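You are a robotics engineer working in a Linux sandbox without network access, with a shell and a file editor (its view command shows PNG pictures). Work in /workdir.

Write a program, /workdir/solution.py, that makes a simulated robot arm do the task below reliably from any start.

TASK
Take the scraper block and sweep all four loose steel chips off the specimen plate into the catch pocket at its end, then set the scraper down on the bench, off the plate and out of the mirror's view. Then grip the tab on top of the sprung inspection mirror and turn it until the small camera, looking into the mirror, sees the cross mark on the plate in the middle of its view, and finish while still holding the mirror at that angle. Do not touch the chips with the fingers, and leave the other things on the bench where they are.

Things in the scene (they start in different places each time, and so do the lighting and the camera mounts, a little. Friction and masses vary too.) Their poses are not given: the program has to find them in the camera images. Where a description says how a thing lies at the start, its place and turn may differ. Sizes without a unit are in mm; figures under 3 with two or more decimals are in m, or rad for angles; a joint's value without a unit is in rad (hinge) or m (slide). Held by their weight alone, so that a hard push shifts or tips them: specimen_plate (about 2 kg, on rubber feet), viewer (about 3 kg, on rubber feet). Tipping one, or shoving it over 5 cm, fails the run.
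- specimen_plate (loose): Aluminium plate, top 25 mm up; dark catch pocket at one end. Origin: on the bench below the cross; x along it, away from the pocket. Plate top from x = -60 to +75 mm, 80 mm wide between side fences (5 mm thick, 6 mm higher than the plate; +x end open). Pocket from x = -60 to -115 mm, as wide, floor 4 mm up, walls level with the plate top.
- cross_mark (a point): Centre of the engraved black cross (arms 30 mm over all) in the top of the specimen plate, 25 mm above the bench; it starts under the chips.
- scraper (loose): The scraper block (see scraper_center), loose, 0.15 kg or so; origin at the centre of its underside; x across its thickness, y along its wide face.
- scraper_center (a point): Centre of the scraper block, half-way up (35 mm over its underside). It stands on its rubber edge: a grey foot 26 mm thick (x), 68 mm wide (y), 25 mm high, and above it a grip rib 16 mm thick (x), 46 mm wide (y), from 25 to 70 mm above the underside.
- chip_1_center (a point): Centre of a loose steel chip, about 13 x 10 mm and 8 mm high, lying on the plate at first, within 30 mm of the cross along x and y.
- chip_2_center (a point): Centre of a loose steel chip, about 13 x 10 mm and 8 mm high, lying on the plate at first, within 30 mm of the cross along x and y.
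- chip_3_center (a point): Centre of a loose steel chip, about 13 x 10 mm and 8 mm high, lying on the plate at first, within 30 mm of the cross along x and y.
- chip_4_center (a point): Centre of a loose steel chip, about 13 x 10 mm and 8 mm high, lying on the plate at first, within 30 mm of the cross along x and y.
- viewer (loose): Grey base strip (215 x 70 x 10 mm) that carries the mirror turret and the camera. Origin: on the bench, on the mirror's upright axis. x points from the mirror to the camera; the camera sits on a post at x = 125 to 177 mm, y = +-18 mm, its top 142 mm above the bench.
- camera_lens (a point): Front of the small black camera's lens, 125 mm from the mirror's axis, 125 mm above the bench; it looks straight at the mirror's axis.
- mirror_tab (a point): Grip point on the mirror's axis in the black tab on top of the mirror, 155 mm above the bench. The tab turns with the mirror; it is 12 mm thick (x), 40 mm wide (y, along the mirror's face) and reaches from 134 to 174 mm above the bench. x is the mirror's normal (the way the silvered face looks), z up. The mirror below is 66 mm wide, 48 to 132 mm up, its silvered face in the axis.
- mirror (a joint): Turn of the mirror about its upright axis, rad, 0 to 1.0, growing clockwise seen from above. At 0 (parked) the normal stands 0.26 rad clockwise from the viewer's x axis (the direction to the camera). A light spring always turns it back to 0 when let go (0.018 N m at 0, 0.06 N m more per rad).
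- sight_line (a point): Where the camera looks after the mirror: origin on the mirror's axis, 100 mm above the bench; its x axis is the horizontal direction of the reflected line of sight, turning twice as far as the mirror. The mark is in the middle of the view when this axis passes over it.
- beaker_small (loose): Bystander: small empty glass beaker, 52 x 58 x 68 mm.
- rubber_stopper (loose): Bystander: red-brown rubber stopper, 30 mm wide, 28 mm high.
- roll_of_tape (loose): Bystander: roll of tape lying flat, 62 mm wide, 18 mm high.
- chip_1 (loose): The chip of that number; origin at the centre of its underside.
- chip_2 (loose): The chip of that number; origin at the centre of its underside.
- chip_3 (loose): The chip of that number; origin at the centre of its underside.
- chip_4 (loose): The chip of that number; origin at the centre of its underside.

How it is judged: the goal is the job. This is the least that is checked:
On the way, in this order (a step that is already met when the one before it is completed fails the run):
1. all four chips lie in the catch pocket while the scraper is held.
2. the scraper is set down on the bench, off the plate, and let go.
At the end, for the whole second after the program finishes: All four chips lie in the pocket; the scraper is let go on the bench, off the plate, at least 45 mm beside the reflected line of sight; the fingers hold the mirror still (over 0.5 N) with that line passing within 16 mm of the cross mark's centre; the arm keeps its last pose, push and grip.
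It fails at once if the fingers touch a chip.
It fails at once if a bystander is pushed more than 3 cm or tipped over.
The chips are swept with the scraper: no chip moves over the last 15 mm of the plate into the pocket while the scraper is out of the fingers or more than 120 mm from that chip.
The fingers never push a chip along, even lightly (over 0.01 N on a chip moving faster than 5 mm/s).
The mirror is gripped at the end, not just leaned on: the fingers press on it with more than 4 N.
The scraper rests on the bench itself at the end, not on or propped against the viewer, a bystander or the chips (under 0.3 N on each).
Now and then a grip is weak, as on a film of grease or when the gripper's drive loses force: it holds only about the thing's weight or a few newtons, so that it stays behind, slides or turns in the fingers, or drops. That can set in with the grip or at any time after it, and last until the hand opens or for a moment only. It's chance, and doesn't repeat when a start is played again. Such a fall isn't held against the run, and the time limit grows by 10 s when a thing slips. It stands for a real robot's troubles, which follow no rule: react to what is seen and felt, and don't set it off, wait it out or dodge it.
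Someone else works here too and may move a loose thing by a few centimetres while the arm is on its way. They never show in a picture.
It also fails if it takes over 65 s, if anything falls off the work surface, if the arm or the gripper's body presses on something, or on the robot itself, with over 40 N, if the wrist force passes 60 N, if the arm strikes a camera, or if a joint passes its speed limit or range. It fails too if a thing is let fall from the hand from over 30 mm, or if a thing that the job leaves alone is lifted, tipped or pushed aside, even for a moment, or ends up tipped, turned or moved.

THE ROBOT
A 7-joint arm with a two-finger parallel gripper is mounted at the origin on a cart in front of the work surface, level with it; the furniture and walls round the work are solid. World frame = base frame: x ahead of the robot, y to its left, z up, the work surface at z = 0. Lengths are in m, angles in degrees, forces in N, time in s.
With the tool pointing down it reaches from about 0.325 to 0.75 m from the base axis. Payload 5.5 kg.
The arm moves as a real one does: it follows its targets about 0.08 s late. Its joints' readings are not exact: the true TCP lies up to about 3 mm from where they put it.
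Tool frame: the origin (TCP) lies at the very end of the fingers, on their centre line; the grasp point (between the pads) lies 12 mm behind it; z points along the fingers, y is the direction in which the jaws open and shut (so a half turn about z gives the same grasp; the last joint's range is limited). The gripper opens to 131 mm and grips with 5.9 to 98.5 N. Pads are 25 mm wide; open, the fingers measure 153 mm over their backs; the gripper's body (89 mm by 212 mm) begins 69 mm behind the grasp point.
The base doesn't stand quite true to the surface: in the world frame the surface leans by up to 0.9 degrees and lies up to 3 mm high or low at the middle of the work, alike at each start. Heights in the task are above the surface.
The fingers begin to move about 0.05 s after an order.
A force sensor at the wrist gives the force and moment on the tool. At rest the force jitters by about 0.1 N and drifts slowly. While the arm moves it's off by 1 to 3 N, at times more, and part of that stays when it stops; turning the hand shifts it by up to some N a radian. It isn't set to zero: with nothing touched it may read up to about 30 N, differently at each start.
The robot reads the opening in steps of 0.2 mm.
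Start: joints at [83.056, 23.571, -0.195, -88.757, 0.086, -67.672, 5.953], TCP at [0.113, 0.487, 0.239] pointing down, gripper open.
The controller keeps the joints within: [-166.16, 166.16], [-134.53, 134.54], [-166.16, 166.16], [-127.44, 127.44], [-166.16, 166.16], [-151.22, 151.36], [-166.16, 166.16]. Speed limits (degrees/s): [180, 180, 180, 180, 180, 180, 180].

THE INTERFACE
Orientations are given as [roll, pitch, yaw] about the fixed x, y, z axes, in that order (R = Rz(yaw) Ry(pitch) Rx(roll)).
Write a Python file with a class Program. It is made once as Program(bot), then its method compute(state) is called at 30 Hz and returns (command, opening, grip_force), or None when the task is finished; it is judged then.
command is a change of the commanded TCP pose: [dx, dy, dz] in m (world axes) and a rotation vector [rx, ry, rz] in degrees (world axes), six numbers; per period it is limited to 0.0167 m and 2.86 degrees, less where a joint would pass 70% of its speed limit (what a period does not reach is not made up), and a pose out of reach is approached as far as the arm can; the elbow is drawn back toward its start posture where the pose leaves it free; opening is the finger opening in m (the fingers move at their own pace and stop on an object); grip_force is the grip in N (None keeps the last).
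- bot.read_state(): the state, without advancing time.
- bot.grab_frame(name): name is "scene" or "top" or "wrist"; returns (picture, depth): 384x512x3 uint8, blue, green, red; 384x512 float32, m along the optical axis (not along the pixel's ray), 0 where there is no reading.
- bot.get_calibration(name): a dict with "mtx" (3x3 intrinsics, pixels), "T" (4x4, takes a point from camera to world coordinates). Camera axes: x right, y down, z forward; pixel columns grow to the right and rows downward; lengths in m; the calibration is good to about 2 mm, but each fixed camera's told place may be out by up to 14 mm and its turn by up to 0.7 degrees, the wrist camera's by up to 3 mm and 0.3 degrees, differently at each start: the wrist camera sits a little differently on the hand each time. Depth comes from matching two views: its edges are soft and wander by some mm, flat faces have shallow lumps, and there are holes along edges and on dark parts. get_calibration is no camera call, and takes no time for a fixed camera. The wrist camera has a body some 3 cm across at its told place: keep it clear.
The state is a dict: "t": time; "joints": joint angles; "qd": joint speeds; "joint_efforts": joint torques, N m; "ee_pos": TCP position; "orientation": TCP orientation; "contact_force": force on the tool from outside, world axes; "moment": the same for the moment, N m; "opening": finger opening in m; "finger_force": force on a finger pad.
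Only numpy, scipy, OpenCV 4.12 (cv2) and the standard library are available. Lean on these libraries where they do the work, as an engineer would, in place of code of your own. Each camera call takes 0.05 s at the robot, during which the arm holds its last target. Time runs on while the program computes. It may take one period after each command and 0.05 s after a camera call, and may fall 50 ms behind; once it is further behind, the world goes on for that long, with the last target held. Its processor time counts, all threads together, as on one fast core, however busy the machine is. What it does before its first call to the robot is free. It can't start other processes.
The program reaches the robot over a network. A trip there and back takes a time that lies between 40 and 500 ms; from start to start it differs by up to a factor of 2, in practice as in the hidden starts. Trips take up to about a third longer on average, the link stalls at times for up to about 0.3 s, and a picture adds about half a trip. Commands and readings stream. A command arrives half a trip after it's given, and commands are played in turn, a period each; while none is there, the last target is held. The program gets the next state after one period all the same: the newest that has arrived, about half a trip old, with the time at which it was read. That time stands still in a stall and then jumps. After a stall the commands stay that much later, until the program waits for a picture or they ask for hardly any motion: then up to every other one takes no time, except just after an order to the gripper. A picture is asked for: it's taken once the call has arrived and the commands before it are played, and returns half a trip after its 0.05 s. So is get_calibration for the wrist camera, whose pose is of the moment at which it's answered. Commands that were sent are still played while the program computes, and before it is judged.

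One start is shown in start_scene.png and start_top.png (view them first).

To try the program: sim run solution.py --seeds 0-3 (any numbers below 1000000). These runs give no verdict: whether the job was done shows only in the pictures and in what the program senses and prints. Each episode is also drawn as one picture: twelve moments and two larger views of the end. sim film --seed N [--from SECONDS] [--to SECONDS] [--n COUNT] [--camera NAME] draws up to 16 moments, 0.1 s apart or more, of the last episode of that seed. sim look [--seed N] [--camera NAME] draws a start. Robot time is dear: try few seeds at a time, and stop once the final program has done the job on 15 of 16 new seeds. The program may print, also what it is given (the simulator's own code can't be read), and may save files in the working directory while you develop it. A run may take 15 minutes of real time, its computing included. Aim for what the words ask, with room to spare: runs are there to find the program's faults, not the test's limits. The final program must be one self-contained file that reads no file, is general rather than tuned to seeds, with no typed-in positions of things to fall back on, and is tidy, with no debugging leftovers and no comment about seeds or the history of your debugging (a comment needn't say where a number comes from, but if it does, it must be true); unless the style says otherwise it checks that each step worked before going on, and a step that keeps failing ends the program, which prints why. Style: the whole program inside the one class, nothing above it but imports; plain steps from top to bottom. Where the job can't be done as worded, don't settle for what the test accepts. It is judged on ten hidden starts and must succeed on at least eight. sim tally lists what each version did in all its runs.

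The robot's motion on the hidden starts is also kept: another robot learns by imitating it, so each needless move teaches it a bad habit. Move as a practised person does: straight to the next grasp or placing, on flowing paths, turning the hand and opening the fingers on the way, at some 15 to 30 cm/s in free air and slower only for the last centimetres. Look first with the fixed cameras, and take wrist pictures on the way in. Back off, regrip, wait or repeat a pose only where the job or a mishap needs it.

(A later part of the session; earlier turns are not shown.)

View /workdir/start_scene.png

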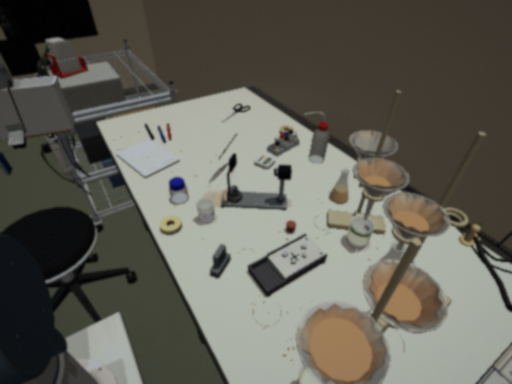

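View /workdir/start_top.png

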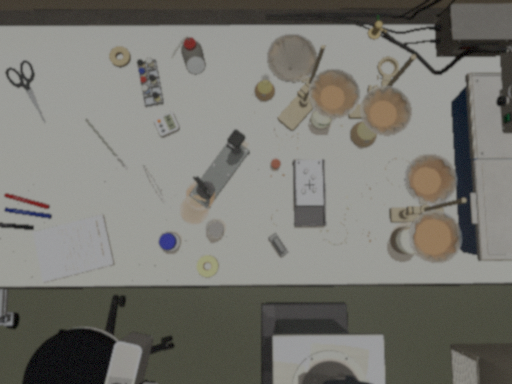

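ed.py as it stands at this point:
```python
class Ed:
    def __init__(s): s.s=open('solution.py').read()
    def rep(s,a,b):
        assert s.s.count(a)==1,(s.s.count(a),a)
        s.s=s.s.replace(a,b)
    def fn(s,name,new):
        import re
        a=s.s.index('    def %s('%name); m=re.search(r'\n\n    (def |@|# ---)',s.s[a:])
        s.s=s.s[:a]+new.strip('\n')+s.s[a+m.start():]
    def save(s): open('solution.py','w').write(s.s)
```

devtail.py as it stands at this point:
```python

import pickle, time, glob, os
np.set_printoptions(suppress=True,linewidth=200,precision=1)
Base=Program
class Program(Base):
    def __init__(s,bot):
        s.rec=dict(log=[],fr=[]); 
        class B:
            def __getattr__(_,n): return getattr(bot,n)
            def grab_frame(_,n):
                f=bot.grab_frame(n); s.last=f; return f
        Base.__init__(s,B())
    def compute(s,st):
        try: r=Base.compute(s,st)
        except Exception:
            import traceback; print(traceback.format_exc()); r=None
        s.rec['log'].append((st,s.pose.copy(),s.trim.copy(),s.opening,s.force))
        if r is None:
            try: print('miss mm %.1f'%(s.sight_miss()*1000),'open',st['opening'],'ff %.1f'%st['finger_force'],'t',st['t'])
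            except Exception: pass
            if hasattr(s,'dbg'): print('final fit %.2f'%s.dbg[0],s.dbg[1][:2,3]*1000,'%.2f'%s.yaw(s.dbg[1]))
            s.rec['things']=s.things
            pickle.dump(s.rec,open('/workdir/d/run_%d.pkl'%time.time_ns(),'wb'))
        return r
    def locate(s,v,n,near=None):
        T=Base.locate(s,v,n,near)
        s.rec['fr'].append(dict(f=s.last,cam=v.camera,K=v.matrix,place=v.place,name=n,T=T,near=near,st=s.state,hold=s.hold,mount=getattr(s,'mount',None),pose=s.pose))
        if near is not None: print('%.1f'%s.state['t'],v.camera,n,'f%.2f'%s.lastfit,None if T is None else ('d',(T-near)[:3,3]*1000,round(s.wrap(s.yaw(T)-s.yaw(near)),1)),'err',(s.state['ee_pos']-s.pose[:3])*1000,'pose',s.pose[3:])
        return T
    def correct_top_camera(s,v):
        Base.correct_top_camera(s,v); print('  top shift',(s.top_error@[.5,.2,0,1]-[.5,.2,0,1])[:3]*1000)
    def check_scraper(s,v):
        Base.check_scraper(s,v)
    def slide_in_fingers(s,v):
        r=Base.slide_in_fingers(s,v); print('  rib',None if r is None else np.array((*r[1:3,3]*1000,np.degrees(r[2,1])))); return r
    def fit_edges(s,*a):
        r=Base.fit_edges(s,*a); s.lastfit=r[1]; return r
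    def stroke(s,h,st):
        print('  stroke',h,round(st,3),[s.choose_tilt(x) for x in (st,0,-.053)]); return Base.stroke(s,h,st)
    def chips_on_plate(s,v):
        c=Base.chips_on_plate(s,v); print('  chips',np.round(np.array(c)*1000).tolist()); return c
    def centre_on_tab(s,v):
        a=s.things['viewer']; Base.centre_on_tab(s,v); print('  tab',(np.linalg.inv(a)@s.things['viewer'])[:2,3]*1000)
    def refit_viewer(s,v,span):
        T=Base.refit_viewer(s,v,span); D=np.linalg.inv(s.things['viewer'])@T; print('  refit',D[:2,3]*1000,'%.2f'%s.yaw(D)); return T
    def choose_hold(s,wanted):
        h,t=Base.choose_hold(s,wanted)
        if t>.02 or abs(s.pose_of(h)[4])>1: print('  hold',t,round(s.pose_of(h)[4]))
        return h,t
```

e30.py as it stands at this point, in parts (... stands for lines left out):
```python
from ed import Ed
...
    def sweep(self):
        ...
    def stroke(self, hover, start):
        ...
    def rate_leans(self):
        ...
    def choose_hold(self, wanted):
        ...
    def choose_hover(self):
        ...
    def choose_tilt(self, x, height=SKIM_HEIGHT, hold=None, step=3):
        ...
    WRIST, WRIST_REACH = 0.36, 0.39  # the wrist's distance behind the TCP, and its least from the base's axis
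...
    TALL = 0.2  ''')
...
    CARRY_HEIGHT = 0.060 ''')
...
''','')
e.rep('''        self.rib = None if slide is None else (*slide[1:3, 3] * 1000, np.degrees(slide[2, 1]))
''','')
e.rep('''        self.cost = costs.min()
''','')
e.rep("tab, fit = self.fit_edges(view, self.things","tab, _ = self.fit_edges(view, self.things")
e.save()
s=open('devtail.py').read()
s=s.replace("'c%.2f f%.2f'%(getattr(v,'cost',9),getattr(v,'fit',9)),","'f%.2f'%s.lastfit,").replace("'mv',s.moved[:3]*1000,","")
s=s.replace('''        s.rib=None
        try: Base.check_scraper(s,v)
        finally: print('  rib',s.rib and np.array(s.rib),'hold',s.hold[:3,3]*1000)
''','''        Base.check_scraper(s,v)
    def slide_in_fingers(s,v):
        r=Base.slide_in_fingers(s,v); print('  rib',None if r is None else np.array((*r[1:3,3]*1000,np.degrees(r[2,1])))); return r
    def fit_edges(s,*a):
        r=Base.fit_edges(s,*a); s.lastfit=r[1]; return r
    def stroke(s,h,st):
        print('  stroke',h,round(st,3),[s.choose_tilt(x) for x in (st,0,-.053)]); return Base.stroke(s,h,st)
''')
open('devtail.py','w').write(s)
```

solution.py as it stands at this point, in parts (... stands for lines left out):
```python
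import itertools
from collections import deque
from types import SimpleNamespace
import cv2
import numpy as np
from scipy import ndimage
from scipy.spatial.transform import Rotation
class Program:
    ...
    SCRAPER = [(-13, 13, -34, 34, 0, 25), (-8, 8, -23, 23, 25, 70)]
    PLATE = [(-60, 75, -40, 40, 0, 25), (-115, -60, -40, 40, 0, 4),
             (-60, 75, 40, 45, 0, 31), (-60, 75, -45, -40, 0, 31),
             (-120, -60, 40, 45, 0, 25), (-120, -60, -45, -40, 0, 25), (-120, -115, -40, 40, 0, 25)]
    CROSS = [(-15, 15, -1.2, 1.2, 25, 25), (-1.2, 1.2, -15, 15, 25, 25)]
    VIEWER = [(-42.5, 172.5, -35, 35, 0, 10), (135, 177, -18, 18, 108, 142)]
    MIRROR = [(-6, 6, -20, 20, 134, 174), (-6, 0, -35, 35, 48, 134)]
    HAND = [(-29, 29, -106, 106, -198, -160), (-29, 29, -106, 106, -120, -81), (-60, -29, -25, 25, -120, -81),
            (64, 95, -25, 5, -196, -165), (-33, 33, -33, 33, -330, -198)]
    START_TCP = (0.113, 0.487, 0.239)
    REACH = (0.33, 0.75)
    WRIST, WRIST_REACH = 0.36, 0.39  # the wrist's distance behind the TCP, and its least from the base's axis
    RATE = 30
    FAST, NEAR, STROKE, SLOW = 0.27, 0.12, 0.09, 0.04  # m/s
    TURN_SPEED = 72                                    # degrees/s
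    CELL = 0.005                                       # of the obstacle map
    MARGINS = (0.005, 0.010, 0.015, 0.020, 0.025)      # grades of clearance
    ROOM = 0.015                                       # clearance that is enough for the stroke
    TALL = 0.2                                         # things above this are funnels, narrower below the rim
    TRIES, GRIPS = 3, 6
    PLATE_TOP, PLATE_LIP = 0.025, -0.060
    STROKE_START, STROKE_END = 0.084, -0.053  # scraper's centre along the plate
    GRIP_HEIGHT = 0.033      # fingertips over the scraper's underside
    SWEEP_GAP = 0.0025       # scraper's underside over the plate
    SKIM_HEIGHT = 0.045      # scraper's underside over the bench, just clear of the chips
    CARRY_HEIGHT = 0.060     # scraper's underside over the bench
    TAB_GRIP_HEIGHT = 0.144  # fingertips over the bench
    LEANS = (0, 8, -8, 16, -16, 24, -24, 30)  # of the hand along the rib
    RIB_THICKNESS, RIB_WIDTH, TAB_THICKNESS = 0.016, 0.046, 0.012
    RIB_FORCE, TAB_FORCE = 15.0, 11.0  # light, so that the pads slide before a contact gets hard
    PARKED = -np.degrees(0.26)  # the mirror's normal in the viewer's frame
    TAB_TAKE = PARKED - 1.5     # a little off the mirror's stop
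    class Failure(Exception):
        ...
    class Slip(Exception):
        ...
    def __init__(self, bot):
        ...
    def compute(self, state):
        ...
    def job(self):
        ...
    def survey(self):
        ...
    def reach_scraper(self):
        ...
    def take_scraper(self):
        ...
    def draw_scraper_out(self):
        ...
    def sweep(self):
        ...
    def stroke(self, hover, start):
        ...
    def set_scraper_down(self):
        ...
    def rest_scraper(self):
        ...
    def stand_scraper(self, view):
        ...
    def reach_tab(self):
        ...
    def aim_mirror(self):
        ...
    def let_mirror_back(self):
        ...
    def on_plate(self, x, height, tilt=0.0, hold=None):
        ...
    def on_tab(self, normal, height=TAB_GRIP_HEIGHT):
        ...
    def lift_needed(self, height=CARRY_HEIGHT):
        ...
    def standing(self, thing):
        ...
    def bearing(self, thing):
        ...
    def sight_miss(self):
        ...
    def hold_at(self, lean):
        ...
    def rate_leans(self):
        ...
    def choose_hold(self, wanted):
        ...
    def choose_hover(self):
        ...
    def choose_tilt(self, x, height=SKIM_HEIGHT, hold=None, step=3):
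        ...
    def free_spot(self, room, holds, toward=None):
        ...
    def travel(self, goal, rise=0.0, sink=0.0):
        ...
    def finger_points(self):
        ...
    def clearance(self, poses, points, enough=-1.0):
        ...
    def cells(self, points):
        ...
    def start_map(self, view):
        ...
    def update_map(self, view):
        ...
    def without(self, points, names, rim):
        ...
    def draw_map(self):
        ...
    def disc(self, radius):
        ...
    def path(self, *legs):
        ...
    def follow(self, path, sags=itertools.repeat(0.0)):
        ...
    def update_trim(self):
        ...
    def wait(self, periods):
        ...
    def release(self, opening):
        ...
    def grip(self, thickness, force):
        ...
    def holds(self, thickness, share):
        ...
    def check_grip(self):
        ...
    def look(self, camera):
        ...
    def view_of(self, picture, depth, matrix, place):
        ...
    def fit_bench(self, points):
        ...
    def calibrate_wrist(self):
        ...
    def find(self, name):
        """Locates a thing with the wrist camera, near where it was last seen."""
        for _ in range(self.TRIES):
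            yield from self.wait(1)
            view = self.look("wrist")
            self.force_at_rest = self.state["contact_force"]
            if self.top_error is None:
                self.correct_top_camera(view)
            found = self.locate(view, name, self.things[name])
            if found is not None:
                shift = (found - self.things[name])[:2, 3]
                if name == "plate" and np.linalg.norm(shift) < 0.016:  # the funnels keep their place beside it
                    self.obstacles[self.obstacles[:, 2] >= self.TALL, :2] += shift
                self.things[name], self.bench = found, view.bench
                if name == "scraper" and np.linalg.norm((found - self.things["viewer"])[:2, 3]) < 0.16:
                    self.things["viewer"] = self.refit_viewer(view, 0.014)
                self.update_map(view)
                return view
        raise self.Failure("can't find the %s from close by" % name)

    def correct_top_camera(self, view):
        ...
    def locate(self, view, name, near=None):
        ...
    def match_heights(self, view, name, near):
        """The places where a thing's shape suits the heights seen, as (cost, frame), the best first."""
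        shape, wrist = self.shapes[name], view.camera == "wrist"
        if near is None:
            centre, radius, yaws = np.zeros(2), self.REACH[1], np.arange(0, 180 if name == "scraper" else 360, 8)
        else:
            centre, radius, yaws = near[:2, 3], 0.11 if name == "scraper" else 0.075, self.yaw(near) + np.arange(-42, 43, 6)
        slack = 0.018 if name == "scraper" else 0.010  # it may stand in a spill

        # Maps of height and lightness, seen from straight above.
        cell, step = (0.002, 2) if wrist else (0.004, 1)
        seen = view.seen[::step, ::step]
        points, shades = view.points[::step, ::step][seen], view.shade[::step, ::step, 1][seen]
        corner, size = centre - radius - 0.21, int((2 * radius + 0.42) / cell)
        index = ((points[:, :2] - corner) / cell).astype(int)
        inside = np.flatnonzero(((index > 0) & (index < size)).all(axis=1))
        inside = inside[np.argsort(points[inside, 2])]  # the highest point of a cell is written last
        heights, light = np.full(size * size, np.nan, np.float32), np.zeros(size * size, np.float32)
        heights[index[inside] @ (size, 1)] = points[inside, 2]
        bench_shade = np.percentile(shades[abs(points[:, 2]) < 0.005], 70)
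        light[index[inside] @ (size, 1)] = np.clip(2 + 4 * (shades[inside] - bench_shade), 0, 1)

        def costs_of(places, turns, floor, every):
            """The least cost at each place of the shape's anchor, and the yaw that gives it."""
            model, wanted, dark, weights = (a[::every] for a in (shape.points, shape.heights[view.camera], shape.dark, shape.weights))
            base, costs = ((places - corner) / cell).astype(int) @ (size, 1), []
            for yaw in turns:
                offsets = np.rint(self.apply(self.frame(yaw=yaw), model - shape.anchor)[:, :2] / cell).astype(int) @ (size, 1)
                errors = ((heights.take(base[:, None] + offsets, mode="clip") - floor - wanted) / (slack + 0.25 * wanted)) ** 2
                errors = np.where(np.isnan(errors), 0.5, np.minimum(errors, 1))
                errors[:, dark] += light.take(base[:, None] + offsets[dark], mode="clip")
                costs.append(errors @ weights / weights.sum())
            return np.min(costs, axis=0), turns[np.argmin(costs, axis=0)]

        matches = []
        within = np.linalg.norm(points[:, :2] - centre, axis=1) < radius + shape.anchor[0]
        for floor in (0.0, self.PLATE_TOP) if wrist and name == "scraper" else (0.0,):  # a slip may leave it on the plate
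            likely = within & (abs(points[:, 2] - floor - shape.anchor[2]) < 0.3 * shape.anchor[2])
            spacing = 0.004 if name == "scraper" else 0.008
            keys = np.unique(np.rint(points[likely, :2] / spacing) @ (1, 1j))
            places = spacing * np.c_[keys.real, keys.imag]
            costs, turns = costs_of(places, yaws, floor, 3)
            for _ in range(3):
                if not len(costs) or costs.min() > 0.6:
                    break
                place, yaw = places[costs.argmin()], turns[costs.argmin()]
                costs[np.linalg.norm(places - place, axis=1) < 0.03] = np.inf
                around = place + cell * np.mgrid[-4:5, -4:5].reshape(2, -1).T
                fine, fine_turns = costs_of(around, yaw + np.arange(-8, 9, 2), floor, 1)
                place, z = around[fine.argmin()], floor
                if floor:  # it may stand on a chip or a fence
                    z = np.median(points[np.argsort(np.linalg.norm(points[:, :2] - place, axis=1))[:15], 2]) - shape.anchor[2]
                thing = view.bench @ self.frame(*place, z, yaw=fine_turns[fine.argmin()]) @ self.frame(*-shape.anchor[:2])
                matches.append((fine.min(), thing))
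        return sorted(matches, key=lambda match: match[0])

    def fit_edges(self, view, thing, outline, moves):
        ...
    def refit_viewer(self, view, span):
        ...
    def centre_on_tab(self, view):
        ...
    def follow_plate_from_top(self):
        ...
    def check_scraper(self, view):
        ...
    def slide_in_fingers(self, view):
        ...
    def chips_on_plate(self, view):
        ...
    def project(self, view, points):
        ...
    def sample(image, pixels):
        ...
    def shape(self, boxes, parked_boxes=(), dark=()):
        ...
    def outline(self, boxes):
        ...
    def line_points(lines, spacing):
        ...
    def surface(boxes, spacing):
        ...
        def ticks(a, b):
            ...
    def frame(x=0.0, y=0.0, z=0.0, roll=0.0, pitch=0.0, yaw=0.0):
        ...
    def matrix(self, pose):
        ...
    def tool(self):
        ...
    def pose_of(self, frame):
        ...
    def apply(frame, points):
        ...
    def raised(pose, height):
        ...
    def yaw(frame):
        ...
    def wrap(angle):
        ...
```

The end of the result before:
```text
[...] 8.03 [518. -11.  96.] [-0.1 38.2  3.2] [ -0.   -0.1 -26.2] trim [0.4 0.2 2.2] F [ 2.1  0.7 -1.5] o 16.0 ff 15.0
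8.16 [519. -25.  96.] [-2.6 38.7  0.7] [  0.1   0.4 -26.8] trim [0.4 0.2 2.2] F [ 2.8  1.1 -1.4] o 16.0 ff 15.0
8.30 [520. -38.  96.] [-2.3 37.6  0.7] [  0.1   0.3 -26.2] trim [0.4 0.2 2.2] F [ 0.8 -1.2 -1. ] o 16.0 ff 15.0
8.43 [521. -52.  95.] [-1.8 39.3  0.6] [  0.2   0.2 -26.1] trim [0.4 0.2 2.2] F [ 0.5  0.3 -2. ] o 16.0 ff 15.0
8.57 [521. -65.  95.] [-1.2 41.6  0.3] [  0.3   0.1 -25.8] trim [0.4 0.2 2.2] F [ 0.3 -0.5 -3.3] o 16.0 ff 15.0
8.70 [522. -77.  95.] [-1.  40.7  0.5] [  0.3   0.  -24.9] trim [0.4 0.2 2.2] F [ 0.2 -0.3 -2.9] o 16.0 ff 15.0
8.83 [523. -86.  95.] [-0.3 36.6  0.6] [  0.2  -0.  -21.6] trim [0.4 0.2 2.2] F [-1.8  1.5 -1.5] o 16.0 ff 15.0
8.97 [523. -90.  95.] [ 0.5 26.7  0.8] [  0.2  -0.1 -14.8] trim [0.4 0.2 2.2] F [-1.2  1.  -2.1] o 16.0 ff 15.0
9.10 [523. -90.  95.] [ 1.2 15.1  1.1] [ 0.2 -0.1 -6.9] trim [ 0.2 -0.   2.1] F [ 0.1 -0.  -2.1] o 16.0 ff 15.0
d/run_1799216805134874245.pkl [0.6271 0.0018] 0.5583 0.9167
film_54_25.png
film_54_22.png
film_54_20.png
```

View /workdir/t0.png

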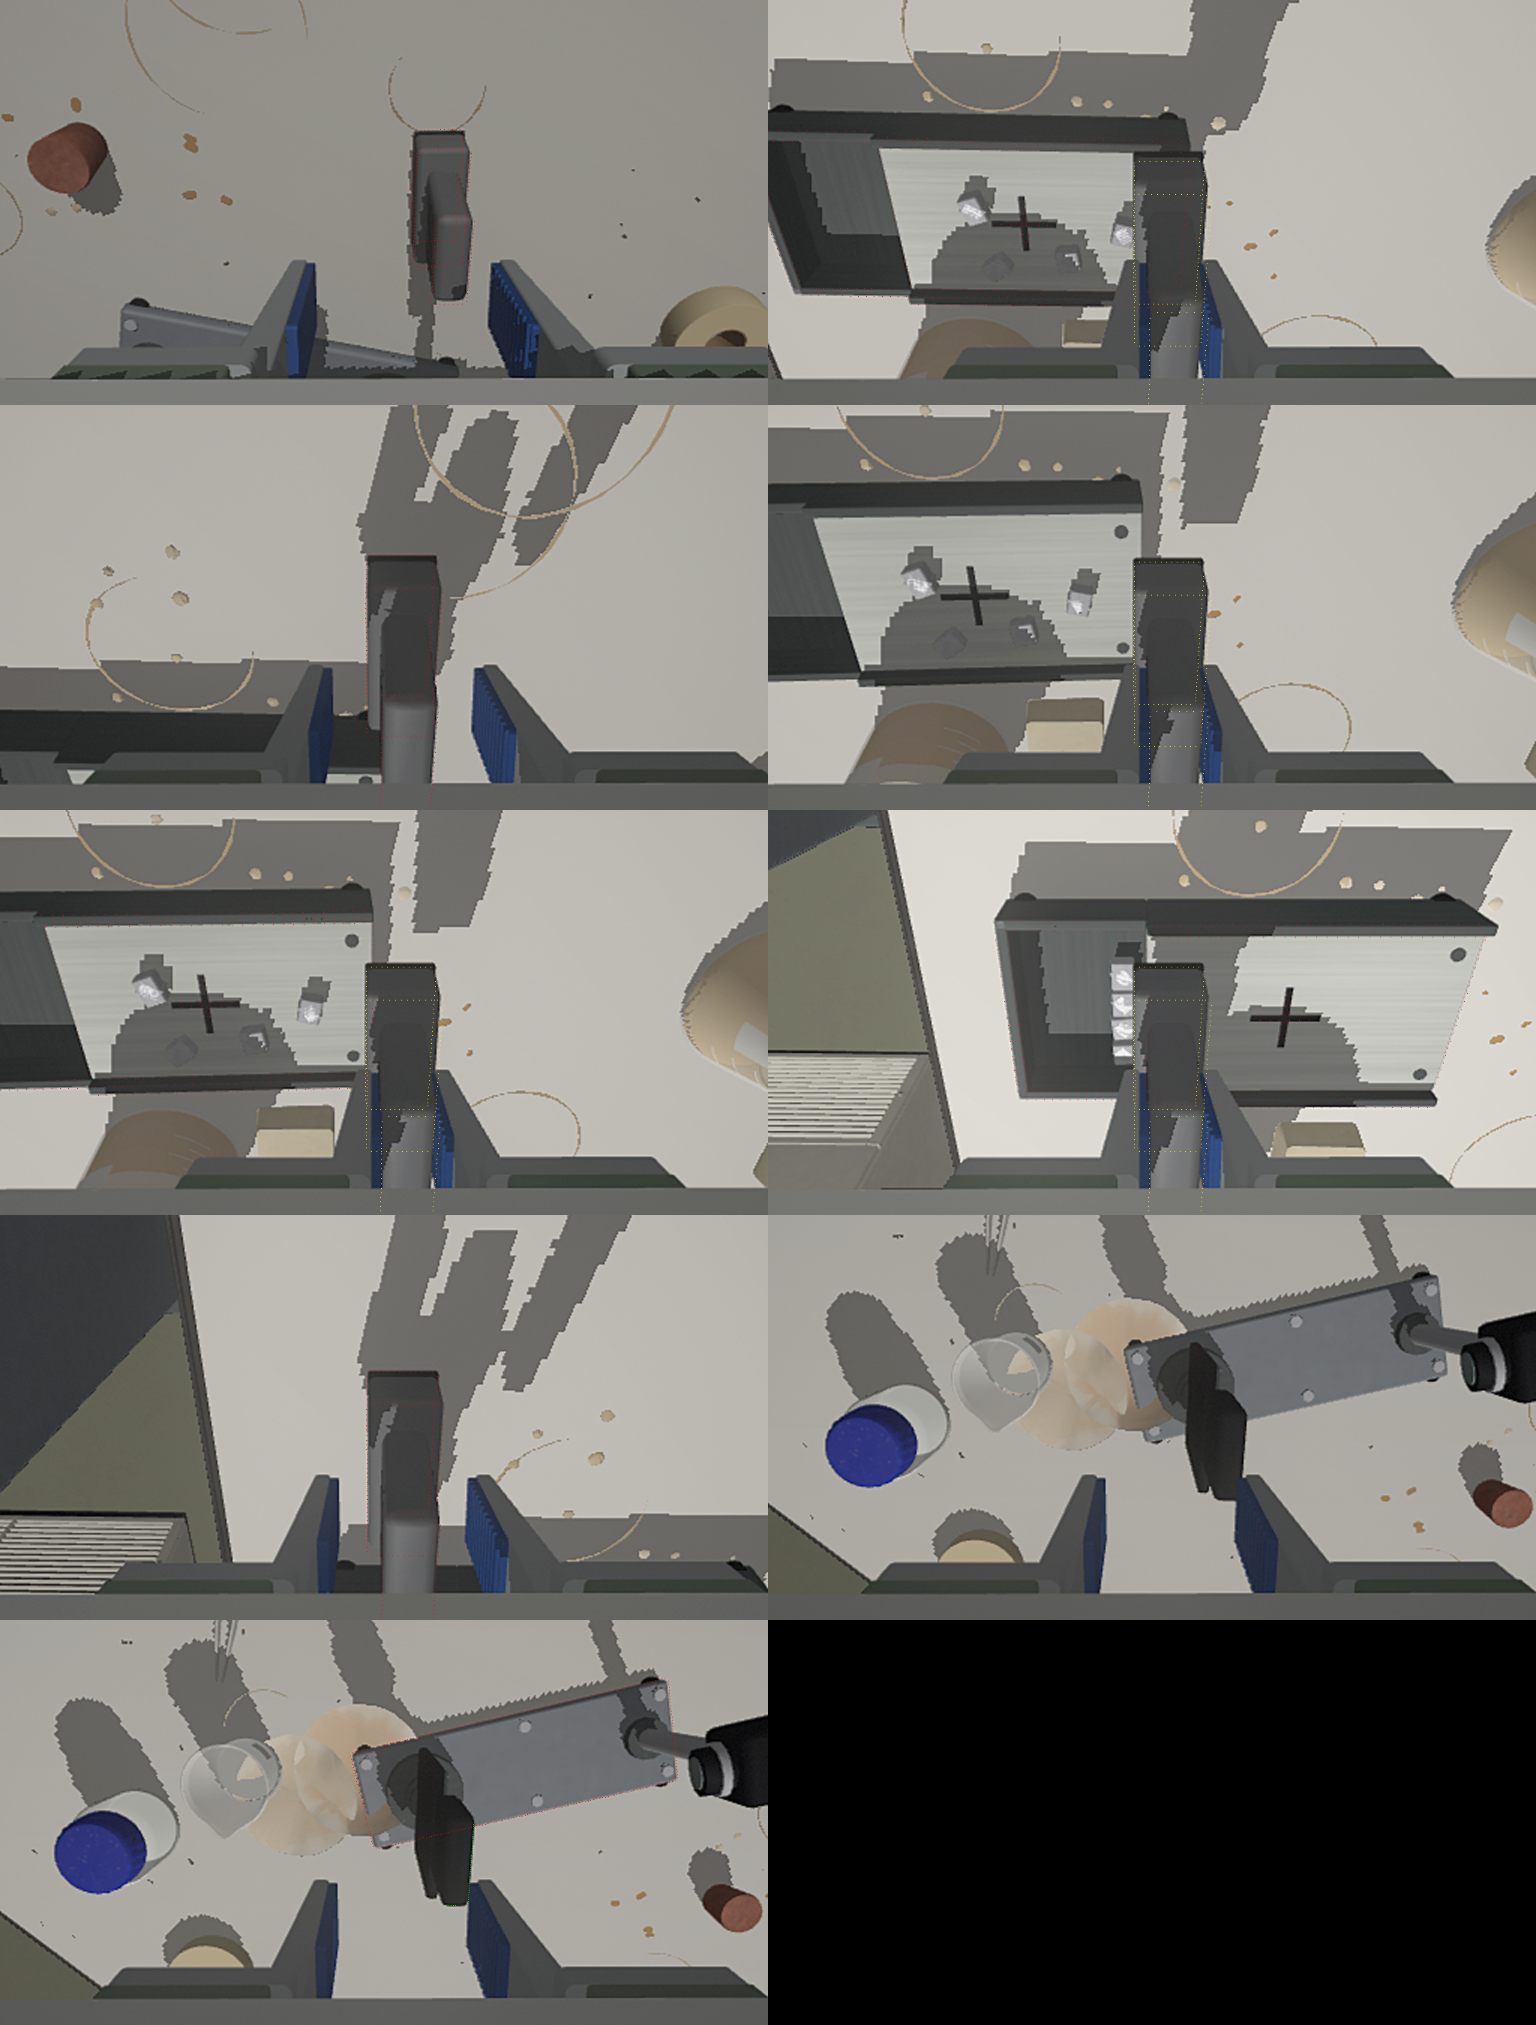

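```bash
cd /workdir && cat redo.py; cat > ts.py <<'E'
from redo import *
E
python - <<'E'
import glob,pickle
n=0
for fn in sorted(glob.glob('/workdir/d/run_*.pkl')):
    r=pickle.load(open(fn,'rb'))
    print(fn[-10:],[(f['cam'][0]+f['name'][0]+('' if f['T'] is not None else '!')) for f in r['fr']], 'mount' in r['fr'][-1])
E
```

```text
from rv import *
class B2:
    def grab_frame(s,n): return s.f['f']
    def get_calibration(s,n): return dict(mtx=s.f['K'],T=s.f['place'] if n!='wrist' else tool(s.f['st'])@s.f['mount'])
    def read_state(s): return s.f['st']
def tool(st): return p.frame(*st['ee_pos'],*st['orientation'])
def view_for(f):
    p.bot=B2(); p.bot.f=f; p.mount=p.told_mount=f['mount']; p.hold=f['hold']; p.gripped=.016 if f['name']=='plate' and f['hold'] is not None else None
    return p.look(f['cam'])
if __name__=='__main__':
  for fn in runs()[-int(sys.argv[1]):]:
    r=pickle.load(open(fn,'rb')); s=''
    for f in r['fr']:
        if f['cam']!='wrist' or f['T'] is None: continue
        t=time.process_time(); v=view_for(f); T=p.locate(v,f['name'],f['near']); t=time.process_time()-t
        fe=p.fit_edges; p.fit_edges=lambda v,T,o,m:(T,0); fit=v.fit; B=p.locate(v,f['name'],f['near']); del p.fit_edges
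        D=np.linalg.inv(tool(f['st'])@f['mount']@np.linalg.inv(f['place'])@f['T'])@T; E=np.linalg.inv(B)@T
        s+='| %s %.2f %.0fms %4.1f %4.1f %4.1f (%4.1f %4.1f %4.1f)'%(f['name'][0],fit,t*1000,*D[:2,3]*1000,p.yaw(D),*E[:2,3]*1000,p.yaw(E))
    print(s)
347717.pkl ['ts', 'tp', 'tv', 'ws', 'wp', 'wp'] True
714834.pkl ['ts', 'tp', 'tv', 'ws'] True
998793.pkl ['ts', 'tp', 'tv', 'ws', 'wp', 'wp', 'ws', 'wv', 'tp'] True
666551.pkl ['ts', 'tp', 'tv', 'ws', 'wp', 'wp', 'ws', 'wv', 'tp'] True
074697.pkl ['ts', 'tp', 'tv', 'ws', 'wp', 'wp', 'ws', 'wv', 'tp'] True
012110.pkl ['ts', 'tp', 'tv', 'ws', 'wp', 'wp', 'ws', 'wv', 'tp'] True
453848.pkl ['ts', 'tp', 'tv', 'ws', 'wp', 'wp', 'ws', 'wv', 'tp'] True
077521.pkl ['ts', 'tp', 'tv', 'ws', 'wp', 'wp', 'ws', 'wv', 'tp'] True
088542.pkl ['ts', 'tp', 'tv', 'ws', 'wp', 'wp', 'ws', 'wv', 'tp'] True
247004.pkl ['ts', 'tp', 'tv', 'ws', 'wp', 'wp', 'ws', 'wv', 'tp'] True
869711.pkl ['ts', 'tp', 'tv', 'ws', 'wp', 'wp', 'ws', 'wv', 'tp'] True
500750.pkl ['ts', 'tp', 'tv', 'ws', 'ws', 'ws', 'wp', 'ws'] True
086442.pkl ['ts', 'tp', 'tv', 'ws', 'wp', 'ws', 'wp', 'wp', 'ws', 'wv', 'tp'] True
348988.pkl ['ts', 'tp', 'tv', 'ws', 'wp', 'ws', 'wp', 'wp', 'ws', 'wv', 'tp'] True
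982711.pkl ['ts', 'tp', 'tv', 'ws', 'wp', 'wp!', 'wp!', 'wp!'] True
562148.pkl ['ts', 'tp', 'tv', 'ws', 'ws', 'wp', 'wp', 'ws', 'wv', 'tp'] True
707543.pkl ['ts', 'tp', 'tv', 'ws', 'wp', 'wp', 'ws', 'wv', 'tp'] True
727742.pkl ['ts', 'tp', 'tv', 'ws', 'ws', 'wp', 'wp', 'ws', 'ws', 'wv', 'tp'] True
792602.pkl ['ts', 'tp', 'tv', 'ws', 'ws', 'ws!', 'ws!', 'ws!'] True
702404.pkl ['ts', 'tp', 'tv', 'ws', 'ws', 'wp', 'wp', 'ws', 'wv', 'tp', 'wv!', 'wv!', 'wv!'] True
763875.pkl ['ts', 'tp', 'tv', 'ws', 'ws!', 'ws!', 'ws!'] True
767295.pkl ['ts', 'tp', 'tv', 'ws', 'ws', 'wp', 'wp', 'ws', 'wv', 'tp'] True
374647.pkl ['ts', 'tp', 'tv', 'ws!', 'ws!', 'ws!'] True
861237.pkl ['ts', 'tp', 'tv', 'ws', 'wp!', 'wp!', 'wp!'] True
089356.pkl ['ts', 'tp', 'tv', 'ws', 'wp', 'wp', 'ws', 'wv', 'tp'] True
422646.pkl ['ts', 'tp', 'tv', 'ws', 'wp', 'wp', 'ws', 'wv', 'tp'] True
910910.pkl ['ts', 'tp', 'tv', 'ws', 'wp', 'wp', 'ws', 'wv', 'tp'] True
754908.pkl ['ts', 'tp', 'tv', 'ws', 'wp', 'wp', 'ws', 'wv', 'tp'] True
937879.pkl ['ts', 'tp', 'tv', 'ws', 'wp', 'ws', 'ws', 'wp', 'wp', 'ws', 'wv', 'tp'] True
774783.pkl ['ts', 'tp', 'tv', 'ws', 'wp', 'wp', 'ws', 'wv', 'tp'] True
971432.pkl ['ts', 'tp', 'tv', 'ws', 'wp', 'ws', 'wp!', 'wp', 'wp', 'ws', 'wv!', 'wv', 'tp'] True
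874245.pkl ['ts', 'tp', 'tv', 'ws', 'wp', 'ws', 'ws', 'wp', 'wp', 'ws', 'wv', 'tp'] True
```

```bash
cd /workdir && export OMP_NUM_THREADS=1 && cat > ts.py <<'E'
from redo import *
def vf(f):
    p.command=p.pose_of(tool(f['st'])); return view_for(f)
def cost_map(top,view,mask):
    far = top.points[top.seen]
    near = view.points[::5, ::5][view.solid[::5, ::5]]
    near = near[near[:, 2] > -0.01]
    if mask is not None:
        near=near[np.linalg.norm(near[:,:2]-mask[1],axis=1)>.045]
        far=far[np.linalg.norm(far[:,:2]-mask[0],axis=1)>.045]
    heights = np.full((200,340), np.nan, np.float32)
    heights[p.cells(far)] = np.clip(far[:, 2], 0, 0.04)
    rows, columns = p.cells(near)
    shifts = np.mgrid[-7:8, -7:8].reshape(2, -1).T
    index = rows * heights.shape[1] + columns - (shifts @ (heights.shape[1], 1))[:, None]
    errors = np.minimum(((heights.take(index, mode="clip") - np.clip(near[:, 2], 0, 0.04)) / 0.02) ** 2, 1)
    return shifts*5,np.nanmean(errors,axis=1)
seen=set()
for fn in runs():
    r=pickle.load(open(fn,'rb')); F=r['fr']
    g=lambda c,n:[f for f in F if f['cam']==c and f['name']==n and f['T'] is not None]
    if not (g('wrist','plate') and g('wrist','viewer')): continue
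    d={n:(g('wrist',n)[0]['T']-g('top',n)[0]['T'])[:2,3]*1000 for n in ('scraper','plate','viewer')}
    F[0]['mount']=F[3]['mount']; top=vf(F[0]); w=vf(F[3])
    o=[]
    for m in (None,(F[0]['T'][:2,3],F[3]['T'][:2,3])):
        s,c=cost_map(top,w,m); o.append((s[c.argmin()].tolist(),round(float(c.min()),3),round(float(np.median(c)),3)))
    print(fn[-10:],*[(n[0],v.round().tolist()) for n,v in d.items()],*o)
E
python ts.py
```

```bash
cd /workdir && export OMP_NUM_THREADS=1 && cat > nf.py <<'E'
from redo import *
r=pickle.load(open([f for f in runs() if f.endswith('971432.pkl')][0],'rb'))
for i in (4,6,7,10,11):
    f=r['fr'][i]; p.command=p.pose_of(tool(f['st'])); v=view_for(f); ref=r['fr'][7 if i<9 else 11]['T']
    print(i,f['name'])
    for c,T in p.match_heights(v,f['name'],f['near']):
        D=np.linalg.inv(ref)@T
        T2,fit=p.fit_edges(v,T,p.outlines[f['name']],[p.frame(x=0.012), p.frame(y=0.009), p.frame(yaw=3.5)]); E=np.linalg.inv(ref)@T2
        print('  c%.2f'%c,(D[:3,3]*1000).round(1),round(p.yaw(D),1),'fit %.2f'%fit,(E[:2,3]*1000).round(1),round(p.yaw(E),1))
E
python nf.py
```

```text
998793.pkl ('s', [9.0, -15.0]) ('p', [14.0, -19.0]) ('v', [9.0, -15.0]) ([5, -20], 0.071, 0.198) ([5, -20], 0.065, 0.185)
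666551.pkl ('s', [1.0, 10.0]) ('p', [4.0, 4.0]) ('v', [2.0, 7.0]) ([-5, 5], 0.035, 0.136) ([-5, 5], 0.031, 0.117)
074697.pkl ('s', [-3.0, 0.0]) ('p', [-1.0, -1.0]) ('v', [-3.0, 2.0]) ([-5, 0], 0.034, 0.087) ([-5, 0], 0.032, 0.065)
012110.pkl ('s', [-32.0, -16.0]) ('p', [-7.0, -7.0]) ('v', [-13.0, -2.0]) ([-20, -10], 0.071, 0.12) ([-20, -10], 0.053, 0.091)
453848.pkl ('s', [13.0, 17.0]) ('p', [6.0, 7.0]) ('v', [2.0, 9.0]) ([5, 15], 0.058, 0.133) ([0, 10], 0.042, 0.11)
077521.pkl ('s', [-14.0, 34.0]) ('p', [-4.0, 11.0]) ('v', [1.0, 15.0]) ([5, 20], 0.047, 0.102) ([0, 15], 0.028, 0.07)
088542.pkl ('s', [1.0, 10.0]) ('p', [4.0, 4.0]) ('v', [2.0, 7.0]) ([-5, 5], 0.036, 0.137) ([-5, 5], 0.031, 0.116)
247004.pkl ('s', [-3.0, 0.0]) ('p', [-1.0, -2.0]) ('v', [-3.0, 1.0]) ([-5, 0], 0.037, 0.086) ([-5, 0], 0.033, 0.064)
869711.pkl ('s', [18.0, 6.0]) ('p', [22.0, -1.0]) ('v', [21.0, 3.0]) ([20, 0], 0.041, 0.157) ([20, 0], 0.038, 0.122)
086442.pkl ('s', [10.0, -3.0]) ('p', [16.0, -5.0]) ('v', [12.0, -2.0]) ([10, -5], 0.043, 0.151) ([10, -5], 0.042, 0.126)
348988.pkl ('s', [-30.0, -32.0]) ('p', [-8.0, -8.0]) ('v', [-12.0, -5.0]) ([-10, -10], 0.087, 0.16) ([-10, -10], 0.059, 0.137)
562148.pkl ('s', [-0.0, -6.0]) ('p', [5.0, -8.0]) ('v', [3.0, -5.0]) ([5, -5], 0.024, 0.085) ([0, -5], 0.019, 0.055)
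707543.pkl ('s', [3.0, -9.0]) ('p', [3.0, -13.0]) ('v', [3.0, -10.0]) ([0, -15], 0.047, 0.19) ([0, -15], 0.043, 0.171)
727742.pkl ('s', [-2.0, -8.0]) ('p', [5.0, -11.0]) ('v', [-0.0, -8.0]) ([-5, -15], 0.075, 0.188) ([-5, -15], 0.075, 0.169)
702404.pkl ('s', [13.0, -7.0]) ('p', [20.0, -12.0]) ('v', [17.0, -7.0]) ([10, -10], 0.043, 0.176) ([10, -10], 0.039, 0.153)
767295.pkl ('s', [13.0, -7.0]) ('p', [20.0, -12.0]) ('v', [16.0, -7.0]) ([10, -10], 0.043, 0.178) ([10, -10], 0.039, 0.155)
089356.pkl ('s', [-9.0, -13.0]) ('p', [-6.0, -14.0]) ('v', [-13.0, -9.0]) ([-10, -10], 0.067, 0.152) ([-15, -10], 0.067, 0.126)
422646.pkl ('s', [-10.0, -14.0]) ('p', [-7.0, -16.0]) ('v', [-10.0, -13.0]) ([-15, -15], 0.04, 0.148) ([-15, -15], 0.032, 0.122)
910910.pkl ('s', [19.0, 25.0]) ('p', [6.0, 10.0]) ('v', [-1.0, 12.0]) ([-5, 10], 0.06, 0.169) ([-5, 10], 0.046, 0.153)
754908.pkl ('s', [-20.0, -29.0]) ('p', [15.0, -20.0]) ('v', [13.0, -13.0]) ([10, -20], 0.052, 0.119) ([10, -20], 0.032, 0.091)
937879.pkl ('s', [27.0, 5.0]) ('p', [-1.0, -12.0]) ('v', [-5.0, -8.0]) ([-5, -10], 0.08, 0.159) ([-5, -10], 0.051, 0.14)
774783.pkl ('s', [14.0, 7.0]) ('p', [16.0, -0.0]) ('v', [17.0, 6.0]) ([10, 10], 0.023, 0.062) ([15, 10], 0.016, 0.035)
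971432.pkl ('s', [-14.0, 32.0]) ('p', [5.0, 14.0]) ('v', [4.0, 15.0]) ([-15, 30], 0.039, 0.077) ([5, 15], 0.022, 0.052)
874245.pkl ('s', [2.0, 6.0]) ('p', [9.0, 3.0]) ('v', [6.0, 7.0]) ([5, 5], 0.035, 0.124) ([5, 5], 0.027, 0.088)
```

```text
4 plate
  c0.23 [-2.5  1.5  0.2] 1.2 fit 0.54 [0.3 0.5] 0.3
  c0.31 [-34.5  -0.    0.2] 1.2 fit 0.40 [-23.9   0.6] 0.5
  c0.34 [-12.8 -24.8   0.2] -10.8 fit 0.17 [ -3.1 -36.5] -6.8
6 plate
  c0.22 [-4.5  1.4  0. ] 2.3 fit 0.53 [0.2 0.7] 0.1
  c0.33 [-34.5   1.8   0. ] 2.3 fit 0.40 [-24.1   1.1] -0.2
  c0.35 [-10.7 -24.5   0. ] -13.7 fit 0.18 [ -9.  -34.9] -12.8
7 plate
  c0.22 [-2.5  1.6  0.1] 0.3 fit 0.53 [0.5 0.4] -0.0
  c0.30 [-26.5  -0.3   0. ] 2.3 fit 0.40 [-18.9   0.6] 0.2
  c0.38 [ 24.  -18.5   0.1] 50.3 fit 0.20 [ 18.5 -14. ] 47.0
10 viewer
  c0.36 [-0.3 -5.5  0.4] 1.6 fit 0.61 [1.3 0.2] -0.1
  c0.48 [-113.9 -114.     0.3] 45.6 fit 0.26 [-109.6 -124.3] 47.9
  c0.50 [-122.1 -125.5    0.2] 35.6 fit 0.17 [-106.7 -124.7] 36.9
11 viewer
  c0.35 [ 0.7 -1.7 -0.2] -0.4 fit 0.62 [0.2 0.3] -0.0
  c0.48 [-118.2 -134.9   -0.2] 35.6 fit 0.14 [-129.  -131.2] 39.2
  c0.49 [-110.6 -104.5   -0.2] 45.6 fit 0.18 [-101.  -108.9] 42.9
```

```bash
cd /workdir && export OMP_NUM_THREADS=1 && cat > nf.py <<'E'
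from redo import *
r=pickle.load(open([f for f in runs() if f.endswith('971432.pkl')][0],'rb'))
for i in (6,10):
    f=r['fr'][i]; D=np.linalg.inv(tool(f['st'])@f['mount'])@f['place']; print((D[:3,3]*1000).round(2),np.degrees(D[[2,0,1],[1,2,0]]).round(2))
    g=dict(f); e=p.pose_of(f['place']@np.linalg.inv(f['mount'])); g['st']=dict(f['st'],ee_pos=e[:3],orientation=e[3:])
    p.command=e; v=view_for(g); ref=r['fr'][7 if i<9 else 11]['T']
    for c,T in p.match_heights(v,f['name'],f['near']):
        D=np.linalg.inv(ref)@T
        T2,fit=p.fit_edges(v,T,p.outlines[f['name']],[p.frame(x=0.012), p.frame(y=0.009), p.frame(yaw=3.5)]); E=np.linalg.inv(ref)@T2
        print('  c%.2f'%c,(D[:3,3]*1000).round(1),round(p.yaw(D),1),'fit %.2f'%fit,(E[:2,3]*1000).round(1),round(p.yaw(E),1))
E
python nf.py
```

```text
[0.1  0.01 0.22] [-0.01 -0.04  0.01]
  c0.30 [-26.5  -0.3  -0.1] 2.3 fit 0.40 [-19.2   0.8] -0.2
  c0.30 [-6.2  1.6 -0.1] 16.3 fit 0.20 [-2.6  5.8] 12.8
  c0.34 [-18.4 -23.4  -0.1] -21.7 fit 0.17 [-10.  -33.5] -22.4
[-1.    0.24 -0.05] [-0.01  0.   -0.07]
  c0.37 [ -7.3 -20.1   0.5] 7.6 fit 0.26 [ 0.2 -8.9] 4.0
  c0.47 [-117.2 -123.4    0.4] 45.6 fit 0.22 [-110.5 -125.8] 47.4
  c0.50 [ -97.7 -163.1    0.4] 51.6 fit 0.15 [-105.2 -160.1] 51.9
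```

```bash
cd /workdir && export OMP_NUM_THREADS=1 && cat > stress.py <<'E'
from redo import *
rng=np.random.default_rng(0); n=bad=0; tt=0; stats={}
for fn in runs():
    r=pickle.load(open(fn,'rb'))
    for i,f in enumerate(r['fr']):
        if f['cam']!='wrist' or f['T'] is None: continue
        p.command=p.pose_of(tool(f['st'])); v=view_for(f); ref=tool(f['st'])@f['mount']@np.linalg.inv(f['place'])@f['T']
        for k in range(int(sys.argv[1])):
            near=ref@p.frame(*rng.uniform(-.015,.015,2),yaw=rng.uniform(-5,5))
            t=time.process_time(); T=p.locate(v,f['name'],near); tt+=time.process_time()-t; n+=1
            D=None if T is None else np.linalg.inv(ref)@T
            if T is None or np.linalg.norm(D[:2,3])>.003 or abs(p.yaw(D))>2.5:
                bad+=1; print(fn[-10:],i,f['name'],None if T is None else ((D[:2,3]*1000).round(1),round(p.yaw(D),1)))
print(n,bad,tt/n)
E
python stress.py 4 > s_old.txt &
cat > e31.py <<'E'
from ed import Ed
e=Ed()
e.rep('''                around = place + cell * np.mgrid[-4:5, -4:5].reshape(2, -1).T
                fine, fine_turns = costs_of(around, yaw + np.arange(-8, 9, 2), floor, 1)
                place, z = around[fine.argmin()], floor
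                if floor:  # it may stand on a chip or a fence
                    z = np.median(points[np.argsort(np.linalg.norm(points[:, :2] - place, axis=1))[:15], 2]) - shape.anchor[2]
                thing = view.bench @ self.frame(*place, z, yaw=fine_turns[fine.argmin()]) @ self.frame(*-shape.anchor[:2])
                matches.append((fine.min(), thing))
''','''                cost, place, yaw = refined(place, yaw, floor)
                z = floor
                if floor:  # it may stand on a chip or a fence
                    nearest = np.argsort(np.linalg.norm(points[:, :2] - place, axis=1))[:15]
                    z = np.median(points[nearest, 2]) - shape.anchor[2]
                matches.append((cost, view.bench @ self.frame(*place, z, yaw=yaw) @ self.frame(*-shape.anchor[:2])))
''')
e.rep('''        matches = []
''','''        def refined(place, yaw, floor):
            """Walks downhill from a rough match in small steps."""
            cost = np.inf
            for _ in range(4):
                around = place + cell * np.mgrid[-4:5, -4:5].reshape(2, -1).T
                costs, turns = costs_of(around, yaw + np.arange(-8, 9, 2), floor, 1)
                if costs.min() > cost - 0.01:
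                    break
                cost, place, yaw = costs.min(), around[costs.argmin()], turns[costs.argmin()]
            return cost, place, yaw

        matches = []
''')
e.rep('''            if self.top_error is None:
                self.correct_top_camera(view)
            found = self.locate(view, name, self.things[name])
            if found is not None:
''','''            found = self.locate(view, name, self.things[name])
            if found is not None:
                if self.top_error is None:
                    self.correct_top_camera(view, found)
''')
e.fn('correct_top_camera','''
    def correct_top_camera(self, view, scraper):
        """Shifts all that the top camera saw so that its heights match the wrist camera's.

        The scraper is left out of the match, since it may have been moved in between.
        """
        far, near = self.top_view.points[self.top_view.seen], view.points[::5, ::5][view.solid[::5, ::5]]
        far = far[np.linalg.norm(far[:, :2] - self.things["scraper"][:2, 3], axis=1) > 0.045]
        near = near[(np.linalg.norm(near[:, :2] - scraper[:2, 3], axis=1) > 0.045) & (near[:, 2] > -0.01)]
        heights = np.full(self.on_bench.shape, np.nan, np.float32)
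        heights[self.cells(far)] = np.clip(far[:, 2], 0, 0.04)
        rows, columns = self.cells(near)
        shifts = np.mgrid[-6:7, -6:7].reshape(2, -1).T
        index = rows * heights.shape[1] + columns - (shifts @ (heights.shape[1], 1))[:, None]
        errors = np.minimum(((heights.take(index, mode="clip") - np.clip(near[:, 2], 0, 0.04)) / 0.02) ** 2, 1)
        shift = shifts[np.argmin(np.nanmean(errors, axis=1) + 0.0002 * (shifts ** 2).sum(axis=1))]
        self.top_error = view.bench @ self.frame(*shift * self.CELL) @ np.linalg.inv(self.bench)
        self.things = {name: self.top_error @ thing for name, thing in self.things.items()}
        self.obstacles[:, :2] += shift * self.CELL
        self.on_bench = np.roll(self.on_bench, shift, axis=(0, 1))
''')
e.save()
s=open('devtail.py').read()
s=s.replace("def correct_top_camera(s,v):\n        Base.correct_top_camera(s,v)","def correct_top_camera(s,v,f):\n        Base.correct_top_camera(s,v,f)")
open('devtail.py','w').write(s)
E
sleep 3; python e31.py; python stress.py 4 > s_new.txt; wait; echo OLD; cat s_old.txt; echo NEW; cat s_new.txt
```

```text
OLD
453848.pkl 6 scraper (array([-0.1, -3.1]), np.float64(-0.1))
077521.pkl 4 plate (array([7.9, 0.8]), np.float64(-0.0))
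077521.pkl 4 plate (array([7.7, 0.2]), np.float64(0.0))
077521.pkl 4 plate (array([ 7.8, -0.2]), np.float64(-0.4))
077521.pkl 4 plate (array([7.8, 0.3]), np.float64(0.0))
500750.pkl 7 scraper None
500750.pkl 7 scraper None
500750.pkl 7 scraper None
500750.pkl 7 scraper None
086442.pkl 5 scraper (array([0.3, 5.1]), np.float64(0.3))
348988.pkl 9 viewer (array([5.9, 0.1]), np.float64(-0.0))
348988.pkl 9 viewer (array([5.9, 0.5]), np.float64(-0.2))
767295.pkl 5 plate (array([-15.3,   0. ]), np.float64(0.0))
767295.pkl 5 plate (array([-15.3,   0. ]), np.float64(0.0))
874245.pkl 7 plate (array([-5.2,  0. ]), np.float64(0.0))
874245.pkl 7 plate (array([-5.2,  0.3]), np.float64(0.1))
874245.pkl 7 plate (array([-5.2,  0.1]), np.float64(0.1))
874245.pkl 7 plate (array([-5.2,  0. ]), np.float64(0.0))
608 18 0.04626167735361843
NEW
453848.pkl 6 scraper (array([-0.1, -3.1]), np.float64(-0.1))
077521.pkl 4 plate (array([7.9, 0.8]), np.float64(-0.0))
077521.pkl 4 plate (array([7.7, 0.2]), np.float64(0.0))
077521.pkl 4 plate (array([ 7.8, -0.2]), np.float64(-0.4))
077521.pkl 4 plate (array([7.8, 0.3]), np.float64(0.0))
500750.pkl 7 scraper None
500750.pkl 7 scraper None
500750.pkl 7 scraper None
500750.pkl 7 scraper None
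086442.pkl 5 scraper (array([0.3, 5.1]), np.float64(0.3))
348988.pkl 9 viewer (array([5.9, 0.1]), np.float64(-0.0))
348988.pkl 9 viewer (array([5.9, 0.5]), np.float64(-0.2))
874245.pkl 7 plate (array([-5.1,  0.2]), np.float64(0.0))
874245.pkl 7 plate (array([-4.9,  0.2]), np.float64(0.1))
874245.pkl 7 plate (array([-5. ,  0.2]), np.float64(0.1))
874245.pkl 7 plate (array([-5.1,  0.2]), np.float64(0.0))
608 16 0.055108832075657935
```

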